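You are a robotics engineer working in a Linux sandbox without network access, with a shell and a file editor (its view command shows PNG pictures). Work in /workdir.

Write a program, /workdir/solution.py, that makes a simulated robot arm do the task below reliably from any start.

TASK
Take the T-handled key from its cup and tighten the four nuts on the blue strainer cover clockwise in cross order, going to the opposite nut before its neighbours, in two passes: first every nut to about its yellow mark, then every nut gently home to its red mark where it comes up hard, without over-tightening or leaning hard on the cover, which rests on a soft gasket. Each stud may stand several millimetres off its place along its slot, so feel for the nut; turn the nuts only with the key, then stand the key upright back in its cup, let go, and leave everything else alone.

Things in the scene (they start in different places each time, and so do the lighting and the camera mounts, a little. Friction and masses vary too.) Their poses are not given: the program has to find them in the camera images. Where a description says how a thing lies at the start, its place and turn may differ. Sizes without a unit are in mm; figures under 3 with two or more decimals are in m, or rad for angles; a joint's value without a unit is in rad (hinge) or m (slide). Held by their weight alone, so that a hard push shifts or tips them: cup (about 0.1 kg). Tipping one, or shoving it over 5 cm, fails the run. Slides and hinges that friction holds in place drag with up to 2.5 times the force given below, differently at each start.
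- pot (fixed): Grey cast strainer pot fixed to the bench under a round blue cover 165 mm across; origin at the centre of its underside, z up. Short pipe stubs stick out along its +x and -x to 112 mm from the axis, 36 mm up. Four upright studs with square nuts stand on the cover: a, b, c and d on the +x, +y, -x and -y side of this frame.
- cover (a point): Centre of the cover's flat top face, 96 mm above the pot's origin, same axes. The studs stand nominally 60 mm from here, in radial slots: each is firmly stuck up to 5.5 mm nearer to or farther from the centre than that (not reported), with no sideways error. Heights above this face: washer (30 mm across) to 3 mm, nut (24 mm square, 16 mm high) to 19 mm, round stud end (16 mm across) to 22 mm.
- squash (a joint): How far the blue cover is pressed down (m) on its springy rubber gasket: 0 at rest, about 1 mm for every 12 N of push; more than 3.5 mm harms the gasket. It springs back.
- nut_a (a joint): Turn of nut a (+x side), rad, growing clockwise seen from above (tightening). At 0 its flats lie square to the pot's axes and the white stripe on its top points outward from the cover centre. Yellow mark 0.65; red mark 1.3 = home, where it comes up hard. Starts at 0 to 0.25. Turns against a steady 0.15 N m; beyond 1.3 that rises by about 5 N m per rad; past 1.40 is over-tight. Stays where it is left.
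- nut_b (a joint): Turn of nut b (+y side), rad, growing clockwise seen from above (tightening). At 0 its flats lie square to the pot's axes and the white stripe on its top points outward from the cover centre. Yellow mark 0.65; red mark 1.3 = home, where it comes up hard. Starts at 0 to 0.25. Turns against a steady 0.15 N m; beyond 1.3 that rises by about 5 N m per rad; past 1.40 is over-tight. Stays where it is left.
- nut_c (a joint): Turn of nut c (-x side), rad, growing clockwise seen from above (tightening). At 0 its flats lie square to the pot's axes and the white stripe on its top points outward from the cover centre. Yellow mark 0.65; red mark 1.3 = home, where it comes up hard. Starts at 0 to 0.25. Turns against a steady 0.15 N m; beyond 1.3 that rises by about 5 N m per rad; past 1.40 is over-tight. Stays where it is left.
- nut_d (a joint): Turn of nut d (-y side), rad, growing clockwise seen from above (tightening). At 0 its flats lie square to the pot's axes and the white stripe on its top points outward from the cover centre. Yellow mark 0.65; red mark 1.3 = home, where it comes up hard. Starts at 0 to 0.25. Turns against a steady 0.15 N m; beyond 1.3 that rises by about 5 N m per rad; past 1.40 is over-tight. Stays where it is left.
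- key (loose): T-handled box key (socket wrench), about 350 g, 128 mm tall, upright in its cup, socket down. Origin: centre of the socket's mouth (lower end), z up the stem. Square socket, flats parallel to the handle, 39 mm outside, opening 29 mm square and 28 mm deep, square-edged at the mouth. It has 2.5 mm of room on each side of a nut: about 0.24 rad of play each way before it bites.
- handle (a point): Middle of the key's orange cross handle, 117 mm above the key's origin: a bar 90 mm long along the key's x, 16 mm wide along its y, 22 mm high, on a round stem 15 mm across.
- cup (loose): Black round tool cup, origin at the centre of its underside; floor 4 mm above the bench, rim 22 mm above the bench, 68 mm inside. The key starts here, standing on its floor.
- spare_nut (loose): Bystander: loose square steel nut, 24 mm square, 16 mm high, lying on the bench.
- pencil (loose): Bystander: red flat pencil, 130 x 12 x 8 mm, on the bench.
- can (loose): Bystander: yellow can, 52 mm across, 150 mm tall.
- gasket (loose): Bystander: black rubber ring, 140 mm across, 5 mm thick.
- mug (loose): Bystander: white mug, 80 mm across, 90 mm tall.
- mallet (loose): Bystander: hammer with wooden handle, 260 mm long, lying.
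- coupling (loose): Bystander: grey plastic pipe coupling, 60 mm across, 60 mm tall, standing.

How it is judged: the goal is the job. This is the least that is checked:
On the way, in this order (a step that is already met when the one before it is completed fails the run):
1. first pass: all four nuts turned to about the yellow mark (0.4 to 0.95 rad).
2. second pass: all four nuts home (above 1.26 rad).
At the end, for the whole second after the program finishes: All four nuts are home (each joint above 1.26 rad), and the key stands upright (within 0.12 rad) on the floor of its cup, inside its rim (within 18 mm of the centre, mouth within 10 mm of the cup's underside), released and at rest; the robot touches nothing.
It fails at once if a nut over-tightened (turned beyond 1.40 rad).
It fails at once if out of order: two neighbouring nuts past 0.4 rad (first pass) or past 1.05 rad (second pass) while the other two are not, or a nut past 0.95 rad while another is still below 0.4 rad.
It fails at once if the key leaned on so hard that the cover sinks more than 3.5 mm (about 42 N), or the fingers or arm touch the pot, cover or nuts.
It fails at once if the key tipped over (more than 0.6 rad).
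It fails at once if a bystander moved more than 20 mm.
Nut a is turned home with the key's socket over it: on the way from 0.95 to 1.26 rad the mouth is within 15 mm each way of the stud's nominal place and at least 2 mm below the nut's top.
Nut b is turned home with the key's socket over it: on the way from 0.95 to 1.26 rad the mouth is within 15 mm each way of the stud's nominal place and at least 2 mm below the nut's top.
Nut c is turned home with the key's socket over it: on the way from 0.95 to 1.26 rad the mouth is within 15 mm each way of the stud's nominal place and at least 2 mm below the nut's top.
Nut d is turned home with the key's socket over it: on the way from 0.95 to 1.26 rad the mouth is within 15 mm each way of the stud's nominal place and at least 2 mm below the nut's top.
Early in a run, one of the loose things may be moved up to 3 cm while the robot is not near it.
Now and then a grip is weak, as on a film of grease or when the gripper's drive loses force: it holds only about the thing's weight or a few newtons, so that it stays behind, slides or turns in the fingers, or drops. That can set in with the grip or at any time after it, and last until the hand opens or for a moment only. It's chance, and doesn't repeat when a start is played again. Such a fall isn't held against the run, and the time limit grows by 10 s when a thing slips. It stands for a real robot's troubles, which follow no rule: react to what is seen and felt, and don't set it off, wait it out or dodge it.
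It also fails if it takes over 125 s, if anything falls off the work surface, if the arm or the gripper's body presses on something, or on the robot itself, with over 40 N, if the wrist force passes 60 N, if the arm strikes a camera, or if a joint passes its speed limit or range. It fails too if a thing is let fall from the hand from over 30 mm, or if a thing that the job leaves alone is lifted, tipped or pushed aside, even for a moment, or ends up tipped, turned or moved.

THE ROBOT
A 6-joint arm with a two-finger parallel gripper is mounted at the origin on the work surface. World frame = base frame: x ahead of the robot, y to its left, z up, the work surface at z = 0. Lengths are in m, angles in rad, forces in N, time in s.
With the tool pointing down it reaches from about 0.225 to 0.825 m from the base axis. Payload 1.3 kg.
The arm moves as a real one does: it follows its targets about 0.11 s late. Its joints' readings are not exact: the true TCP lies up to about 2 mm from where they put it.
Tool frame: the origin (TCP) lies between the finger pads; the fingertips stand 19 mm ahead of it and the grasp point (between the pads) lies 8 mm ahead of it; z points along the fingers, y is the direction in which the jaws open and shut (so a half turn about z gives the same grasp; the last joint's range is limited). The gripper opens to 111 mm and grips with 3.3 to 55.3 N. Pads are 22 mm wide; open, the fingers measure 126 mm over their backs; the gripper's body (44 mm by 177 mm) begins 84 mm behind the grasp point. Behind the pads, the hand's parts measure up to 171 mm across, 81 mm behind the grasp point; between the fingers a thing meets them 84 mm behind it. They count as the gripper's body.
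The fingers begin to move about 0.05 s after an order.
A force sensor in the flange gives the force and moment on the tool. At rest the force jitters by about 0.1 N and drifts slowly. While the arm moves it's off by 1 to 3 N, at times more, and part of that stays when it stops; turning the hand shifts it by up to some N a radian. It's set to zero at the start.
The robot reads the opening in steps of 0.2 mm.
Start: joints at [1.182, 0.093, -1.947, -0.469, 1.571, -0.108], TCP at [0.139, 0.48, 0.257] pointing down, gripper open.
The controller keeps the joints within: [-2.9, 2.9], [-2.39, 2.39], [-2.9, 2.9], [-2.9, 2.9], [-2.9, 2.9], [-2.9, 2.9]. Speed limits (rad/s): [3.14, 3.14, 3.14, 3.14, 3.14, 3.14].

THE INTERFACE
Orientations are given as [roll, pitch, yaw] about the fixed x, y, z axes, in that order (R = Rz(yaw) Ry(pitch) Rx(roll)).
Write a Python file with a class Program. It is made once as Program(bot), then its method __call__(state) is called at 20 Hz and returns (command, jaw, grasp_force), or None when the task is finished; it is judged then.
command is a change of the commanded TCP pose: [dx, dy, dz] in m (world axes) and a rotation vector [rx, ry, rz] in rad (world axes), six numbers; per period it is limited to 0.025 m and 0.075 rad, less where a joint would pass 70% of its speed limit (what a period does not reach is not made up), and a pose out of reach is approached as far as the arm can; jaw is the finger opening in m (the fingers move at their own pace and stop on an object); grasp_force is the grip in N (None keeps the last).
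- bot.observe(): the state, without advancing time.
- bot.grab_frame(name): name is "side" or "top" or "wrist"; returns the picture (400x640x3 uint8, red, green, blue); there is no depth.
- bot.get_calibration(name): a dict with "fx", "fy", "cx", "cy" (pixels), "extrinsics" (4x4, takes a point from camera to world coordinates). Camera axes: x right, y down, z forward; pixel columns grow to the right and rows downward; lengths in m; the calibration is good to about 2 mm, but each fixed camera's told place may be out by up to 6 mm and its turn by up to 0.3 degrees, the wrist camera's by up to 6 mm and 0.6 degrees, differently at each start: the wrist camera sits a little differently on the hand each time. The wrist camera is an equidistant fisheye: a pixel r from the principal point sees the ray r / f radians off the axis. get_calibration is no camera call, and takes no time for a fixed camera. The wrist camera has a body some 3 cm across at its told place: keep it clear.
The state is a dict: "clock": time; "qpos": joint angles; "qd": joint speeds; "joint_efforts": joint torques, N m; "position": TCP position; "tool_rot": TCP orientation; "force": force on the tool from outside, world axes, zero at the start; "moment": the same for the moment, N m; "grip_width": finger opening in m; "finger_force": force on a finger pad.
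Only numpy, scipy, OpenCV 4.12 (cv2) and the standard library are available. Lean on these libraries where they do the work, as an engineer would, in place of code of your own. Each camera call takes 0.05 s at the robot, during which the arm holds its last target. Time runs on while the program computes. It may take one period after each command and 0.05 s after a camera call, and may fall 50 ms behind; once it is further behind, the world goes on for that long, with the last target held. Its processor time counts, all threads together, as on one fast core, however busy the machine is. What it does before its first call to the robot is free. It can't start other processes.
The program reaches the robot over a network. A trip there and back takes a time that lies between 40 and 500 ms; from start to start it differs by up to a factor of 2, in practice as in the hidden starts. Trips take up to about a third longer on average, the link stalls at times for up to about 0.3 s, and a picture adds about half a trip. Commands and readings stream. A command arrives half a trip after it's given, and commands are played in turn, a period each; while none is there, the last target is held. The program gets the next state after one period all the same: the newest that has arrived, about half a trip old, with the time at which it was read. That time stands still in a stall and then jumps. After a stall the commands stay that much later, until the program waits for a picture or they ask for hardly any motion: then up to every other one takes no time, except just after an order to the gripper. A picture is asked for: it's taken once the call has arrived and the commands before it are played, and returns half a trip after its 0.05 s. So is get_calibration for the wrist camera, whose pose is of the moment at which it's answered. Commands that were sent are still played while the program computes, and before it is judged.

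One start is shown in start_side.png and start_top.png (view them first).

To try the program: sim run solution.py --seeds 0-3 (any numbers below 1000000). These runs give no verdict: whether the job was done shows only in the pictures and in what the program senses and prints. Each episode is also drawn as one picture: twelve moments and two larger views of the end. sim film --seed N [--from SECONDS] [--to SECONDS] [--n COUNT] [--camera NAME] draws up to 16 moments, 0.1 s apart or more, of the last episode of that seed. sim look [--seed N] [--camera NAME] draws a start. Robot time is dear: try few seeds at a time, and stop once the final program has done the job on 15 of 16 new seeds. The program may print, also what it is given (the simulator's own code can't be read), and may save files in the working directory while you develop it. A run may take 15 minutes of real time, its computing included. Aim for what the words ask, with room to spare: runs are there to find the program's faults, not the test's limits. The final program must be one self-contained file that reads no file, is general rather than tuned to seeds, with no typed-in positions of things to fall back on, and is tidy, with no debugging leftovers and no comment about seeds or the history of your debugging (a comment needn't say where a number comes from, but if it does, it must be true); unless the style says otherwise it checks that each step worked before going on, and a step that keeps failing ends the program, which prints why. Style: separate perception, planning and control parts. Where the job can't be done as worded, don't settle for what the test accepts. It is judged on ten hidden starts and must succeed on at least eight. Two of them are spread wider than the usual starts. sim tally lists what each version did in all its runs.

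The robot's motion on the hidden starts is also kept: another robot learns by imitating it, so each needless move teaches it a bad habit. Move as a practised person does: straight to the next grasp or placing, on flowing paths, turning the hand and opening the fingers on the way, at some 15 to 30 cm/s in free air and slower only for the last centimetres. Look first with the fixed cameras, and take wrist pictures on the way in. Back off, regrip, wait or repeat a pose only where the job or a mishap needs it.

View /workdir/start_side.png

View /workdir/start_top.png

```bash
cd /workdir; ls -la; sim --help; sim run --help; sim look --help; sim film --help; nproc; python3 -c "import numpy, scipy, cv2; print(numpy.__version__, scipy.__version__, cv2.__version__)"
```

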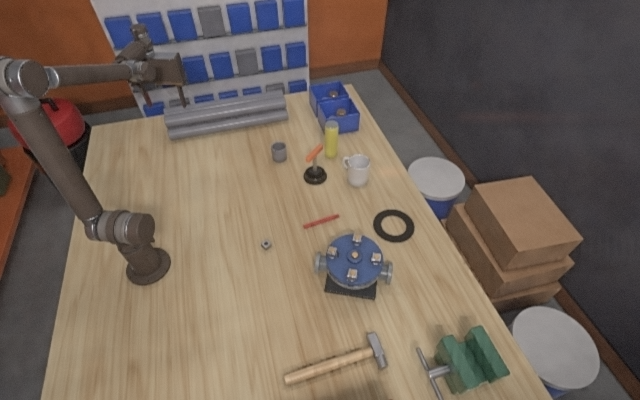

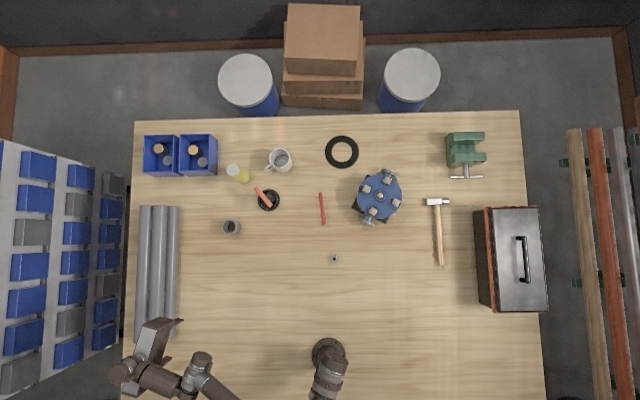

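```text
total 676
drwxr-xr-x  3 agent agent   4096 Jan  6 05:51 .
drwxr-xr-x 23 root  root    4096 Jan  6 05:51 ..
drwxr-xr-x  2 agent agent   4096 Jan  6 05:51 pics
-rw-r--r--  1 agent agent 336781 Jan  1  1970 start_side.png
-rw-r--r--  1 agent agent 337282 Jan  1  1970 start_top.png
usage: sim [-h] {run,look,film,tally} ...

positional arguments:
  {run,look,film,tally}

options:
  -h, --help            show this help message and exit
usage: sim run [-h] [--seeds SEEDS] [--film] program

positional arguments:
  program

options:
  -h, --help     show this help message and exit
  --seeds SEEDS
  --film
usage: sim look [-h] [--seed SEED] [--camera CAMERA]

options:
  -h, --help       show this help message and exit
  --seed SEED
  --camera CAMERA
usage: sim film [-h] [--seed SEED] [--from START] [--to STOP] [--n N]
                [--camera CAMERA]

options:
  -h, --help       show this help message and exit
  --seed SEED
  --from START
  --to STOP
  --n N
  --camera CAMERA
4
2.3.5 1.16.1 4.12.0
```

```bash
cd /workdir; for s in 1 2 3 4 5 6; do sim look --seed $s --camera top; done; sim look --seed 1 --camera wrist; sim look --seed 1; ls pics; sim tally
```

```text
picture: /workdir/pics/look_1.png
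picture: /workdir/pics/look_2.png
picture: /workdir/pics/look_3.png
picture: /workdir/pics/look_4.png
picture: /workdir/pics/look_5.png
picture: /workdir/pics/look_6.png
picture: /workdir/pics/look_7.png
picture: /workdir/pics/look_8.png
look_1.png
look_2.png
look_3.png
look_4.png
look_5.png
look_6.png
look_7.png
look_8.png
no runs yet
```

```bash
cd /workdir; python3 -c "
import cv2,numpy as np
im=[cv2.imread(f'pics/look_{i}.png') for i in range(1,9)]
print([i.shape for i in im])
cv2.imwrite('m.png',np.vstack([np.hstack(im[i:i+2]) for i in range(0,8,2)]))"
```

View /workdir/m.png

```text
[(400, 640, 3), (400, 640, 3), (400, 640, 3), (400, 640, 3), (400, 640, 3), (400, 640, 3), (400, 640, 3), (400, 640, 3)]
```

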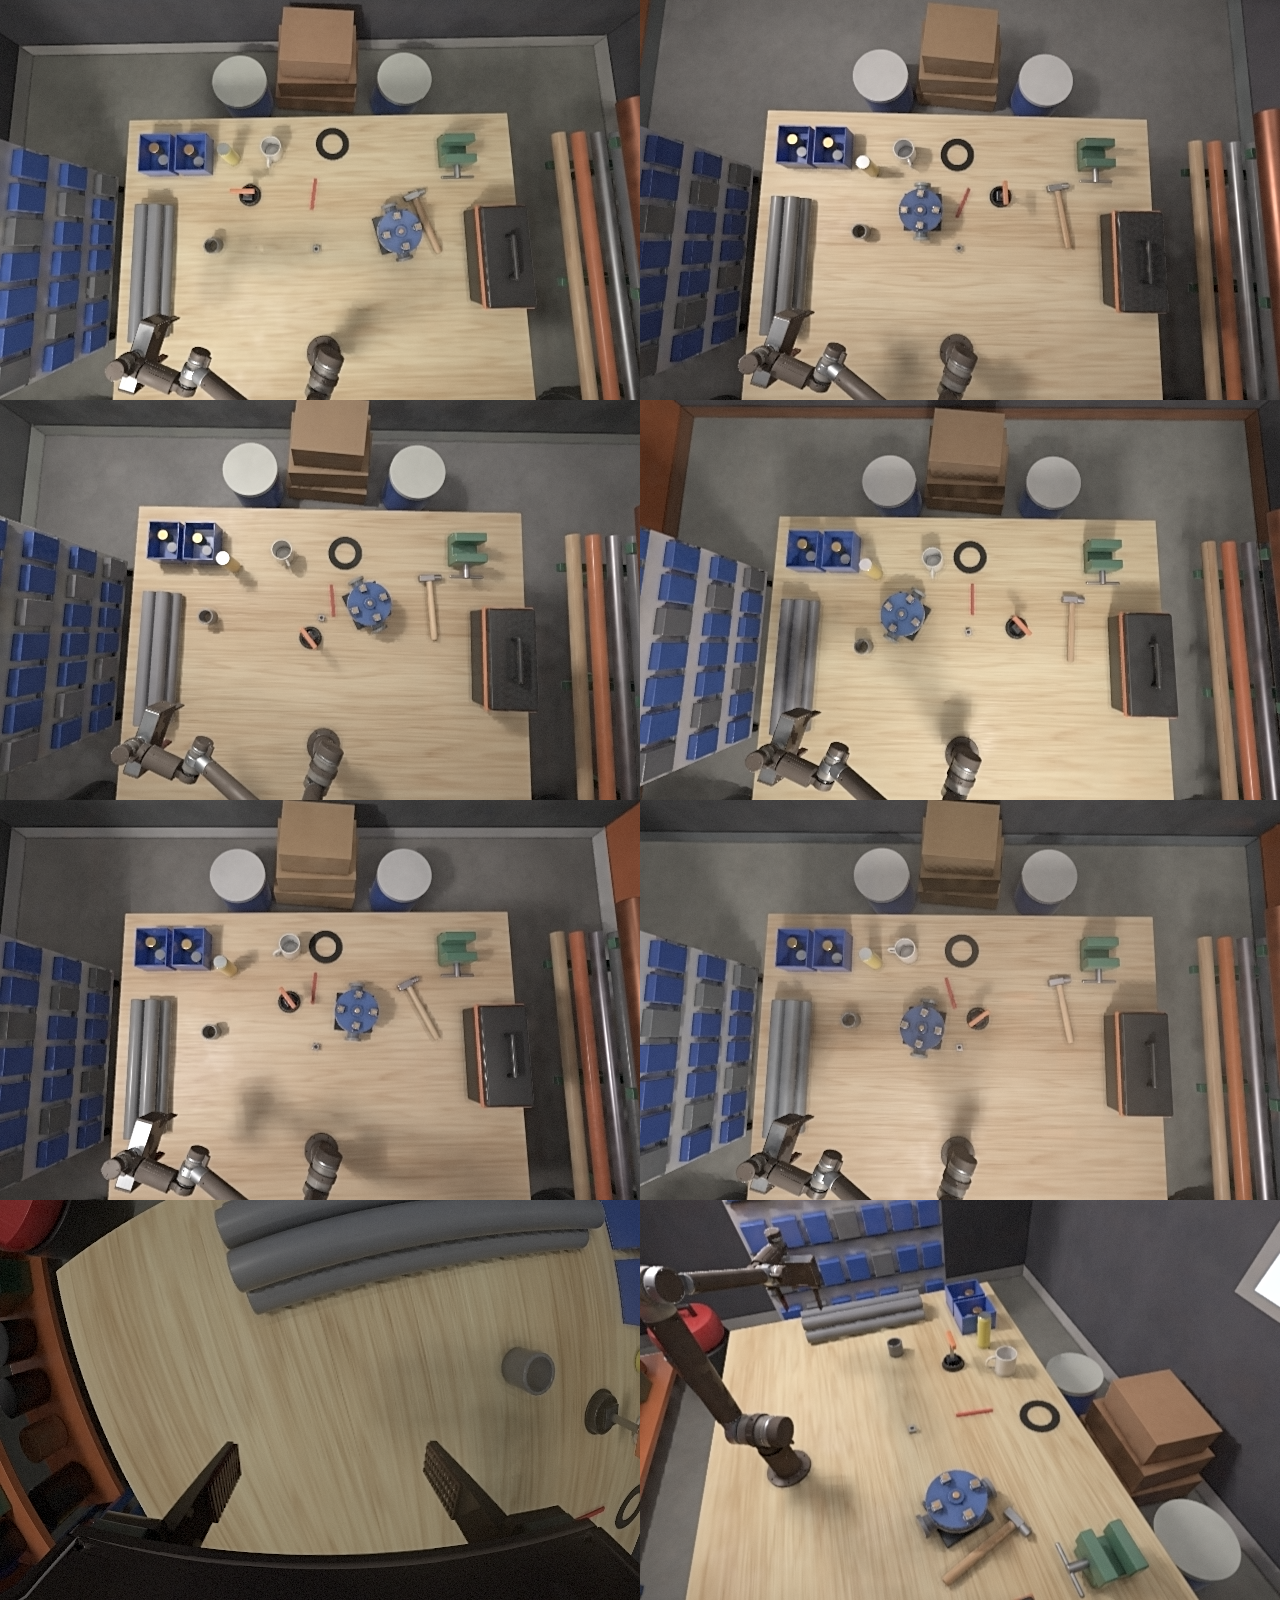

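```bash
cd /workdir; mkdir -p data; cat > probe0.py <<'E'
import numpy as np, pickle, time, os
class Program:
    def __init__(s,bot):
        s.bot=bot; d={}
        d['s']=bot.observe(); print(d['s'])
        for n in ('top','side','wrist'):
            d[n]=(bot.grab_frame(n),bot.get_calibration(n)); print(n,d[n][1], bot.observe()['clock'])
        pickle.dump(d,open('/workdir/data/p0_%d.pkl'%len(os.listdir('/workdir/data')),'wb'))
    def __call__(s,st):
        print(st['clock']); return None
E
sim run probe0.py --seeds 0-1; ls data
```

```text
seed 0: ran (3.35 s)
  peaks (forces smoothed over 0.04 s; joint_speed as a share of its limit): {'wrist_N': 0.05, 'joint_speed': 0.0}
  printed:
    {'clock': 0.0, 'qpos': array([ 1.18179678,  0.09280512, -1.94759997, -0.45937944,  1.57254439,
           -0.10764842]), 'qd': array([-1.45070510e-04, -9.13488985e-04,  2.46435317e-04, -1.24606898e-03,
           -4.16080694e-03,  8.79548722e-05]), 'joint_efforts': array([ 6.46064940e-03, -1.65056067e+01,  1.20335457e+01, -1.63907686e+00,
           -9.67447947e-04,  3.04860745e-03]), 'position': array([0.13769303, 0.47846477, 0.25576606]), 'tool_rot': array([-3.13875563,  0.00998229,  1.28945041]), 'force': array([0., 0., 0.]), 'moment': array([-7.59758902e-05, -1.06900505e-03,  6.46652271e-04]), 'finger_force': 0.0, 'grip_width': 0.1111}
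    top {'fx': 314.86391819324734, 'fy': 314.86391819324734, 'cx': 320.3458645661432, 'cy': 201.1718530198324, 'extrinsics': array([[-0.00733636, -0.99314871,  0.11662681,  0.43827391],
           [-0.99997132,  0.00706663, -0.00272612, -0.0034812 ],
           [ 0.00188329, -0.11664346, -0.99317207,  1.25071943],
           [ 0.        ,  0.        ,  0.        ,  1.        ]])} 0.4083
    side {'fx': 356.01392886332553, 'fy': 356.01392886332553, 'cx': 322.46591990737005, 'cy': 202.04628674623214, 'extrinsics': array([[ 0.96040297, -0.20865212,  0.18463595,  0.36455435],
           [-0.27857663, -0.7300913 ,  0.62398859, -0.71495299],
           [ 0.00460456, -0.65071575, -0.75930745,  0.95860462],
           [ 0.        ,  0.        ,  0.        ,  1.        ]])} 0.975
    wrist {'fx': 309.70691628693146, 'fy': 309.70691628693146, 'cx': 324.11833924349526, 'cy': 202.77823630134006, 'extrinsics': array([[ 0.96028343, -0.26654248, -0.08252781,  0.15241386],
           [-0.27901216, -0.92026102, -0.27435719,  0.55701695],
           [-0.00281928,  0.28648693, -0.95808   ,  0.40070886],
           [ 0.        ,  0.        ,  0.        ,  1.        ]])} 1.875
    1.875
seed 1: ran (3.33 s)
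  peaks (forces smoothed over 0.04 s; joint_speed as a share of its limit): {'wrist_N': 0.05, 'joint_speed': 0.0}
  printed:
    {'clock': 0.0, 'qpos': array([ 1.18181872,  0.09282522, -1.94763056, -0.45940128,  1.57255059,
           -0.10759039]), 'qd': array([-1.54990031e-03,  7.68180477e-05,  5.46061295e-04, -4.85126277e-04,
           -2.51604113e-04,  1.86052747e-03]), 'joint_efforts': array([ 8.11761712e-03, -1.65156264e+01,  1.20373275e+01, -1.63794213e+00,
            7.47609077e-03,  7.10772518e-03]), 'position': array([0.13767929, 0.4784632 , 0.25574554]), 'tool_rot': array([-3.13874694,  0.01001049,  1.28941435]), 'force': array([0., 0., 0.]), 'moment': array([0.01239038, 0.00825977, 0.00466883]), 'finger_force': 0.0, 'grip_width': 0.1111}
    top {'fx': 314.86391819324734, 'fy': 314.86391819324734, 'cx': 320.3458645661432, 'cy': 201.1718530198324, 'extrinsics': array([[-2.03803548e-02, -9.91989505e-01,  1.24665402e-01,
             4.19879017e-01],
           [-9.99789876e-01,  2.04957938e-02, -3.56634398e-04,
             6.77267439e-03],
           [-2.20133880e-03, -1.24646475e-01, -9.92198776e-01,
             1.27243117e+00],
           [ 0.00000000e+00,  0.00000000e+00,  0.00000000e+00,
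             1.00000000e+00]])} 0.375
    side {'fx': 356.01392886332553, 'fy': 356.01392886332553, 'cx': 322.46591990737005, 'cy': 202.04628674623214, 'extrinsics': array([[ 0.95262485, -0.2438691 ,  0.1817519 ,  0.36376269],
           [-0.30361627, -0.72717645,  0.6156554 , -0.7002852 ],
           [-0.01797362, -0.64167147, -0.76676898,  0.97409845],
           [ 0.        ,  0.        ,  0.        ,  1.        ]])} 0.925
    wrist {'fx': 309.70691628693146, 'fy': 309.70691628693146, 'cx': 324.11833924349526, 'cy': 202.77823630134006, 'extrinsics': array([[ 0.96028343, -0.26654248, -0.08252781,  0.15241022],
           [-0.27901216, -0.92026102, -0.27435719,  0.5570183 ],
           [-0.00281928,  0.28648693, -0.95808   ,  0.40070601],
           [ 0.        ,  0.        ,  0.        ,  1.        ]])} 1.875
    1.875
2 run
p0_0.pkl
p0_1.pkl
```

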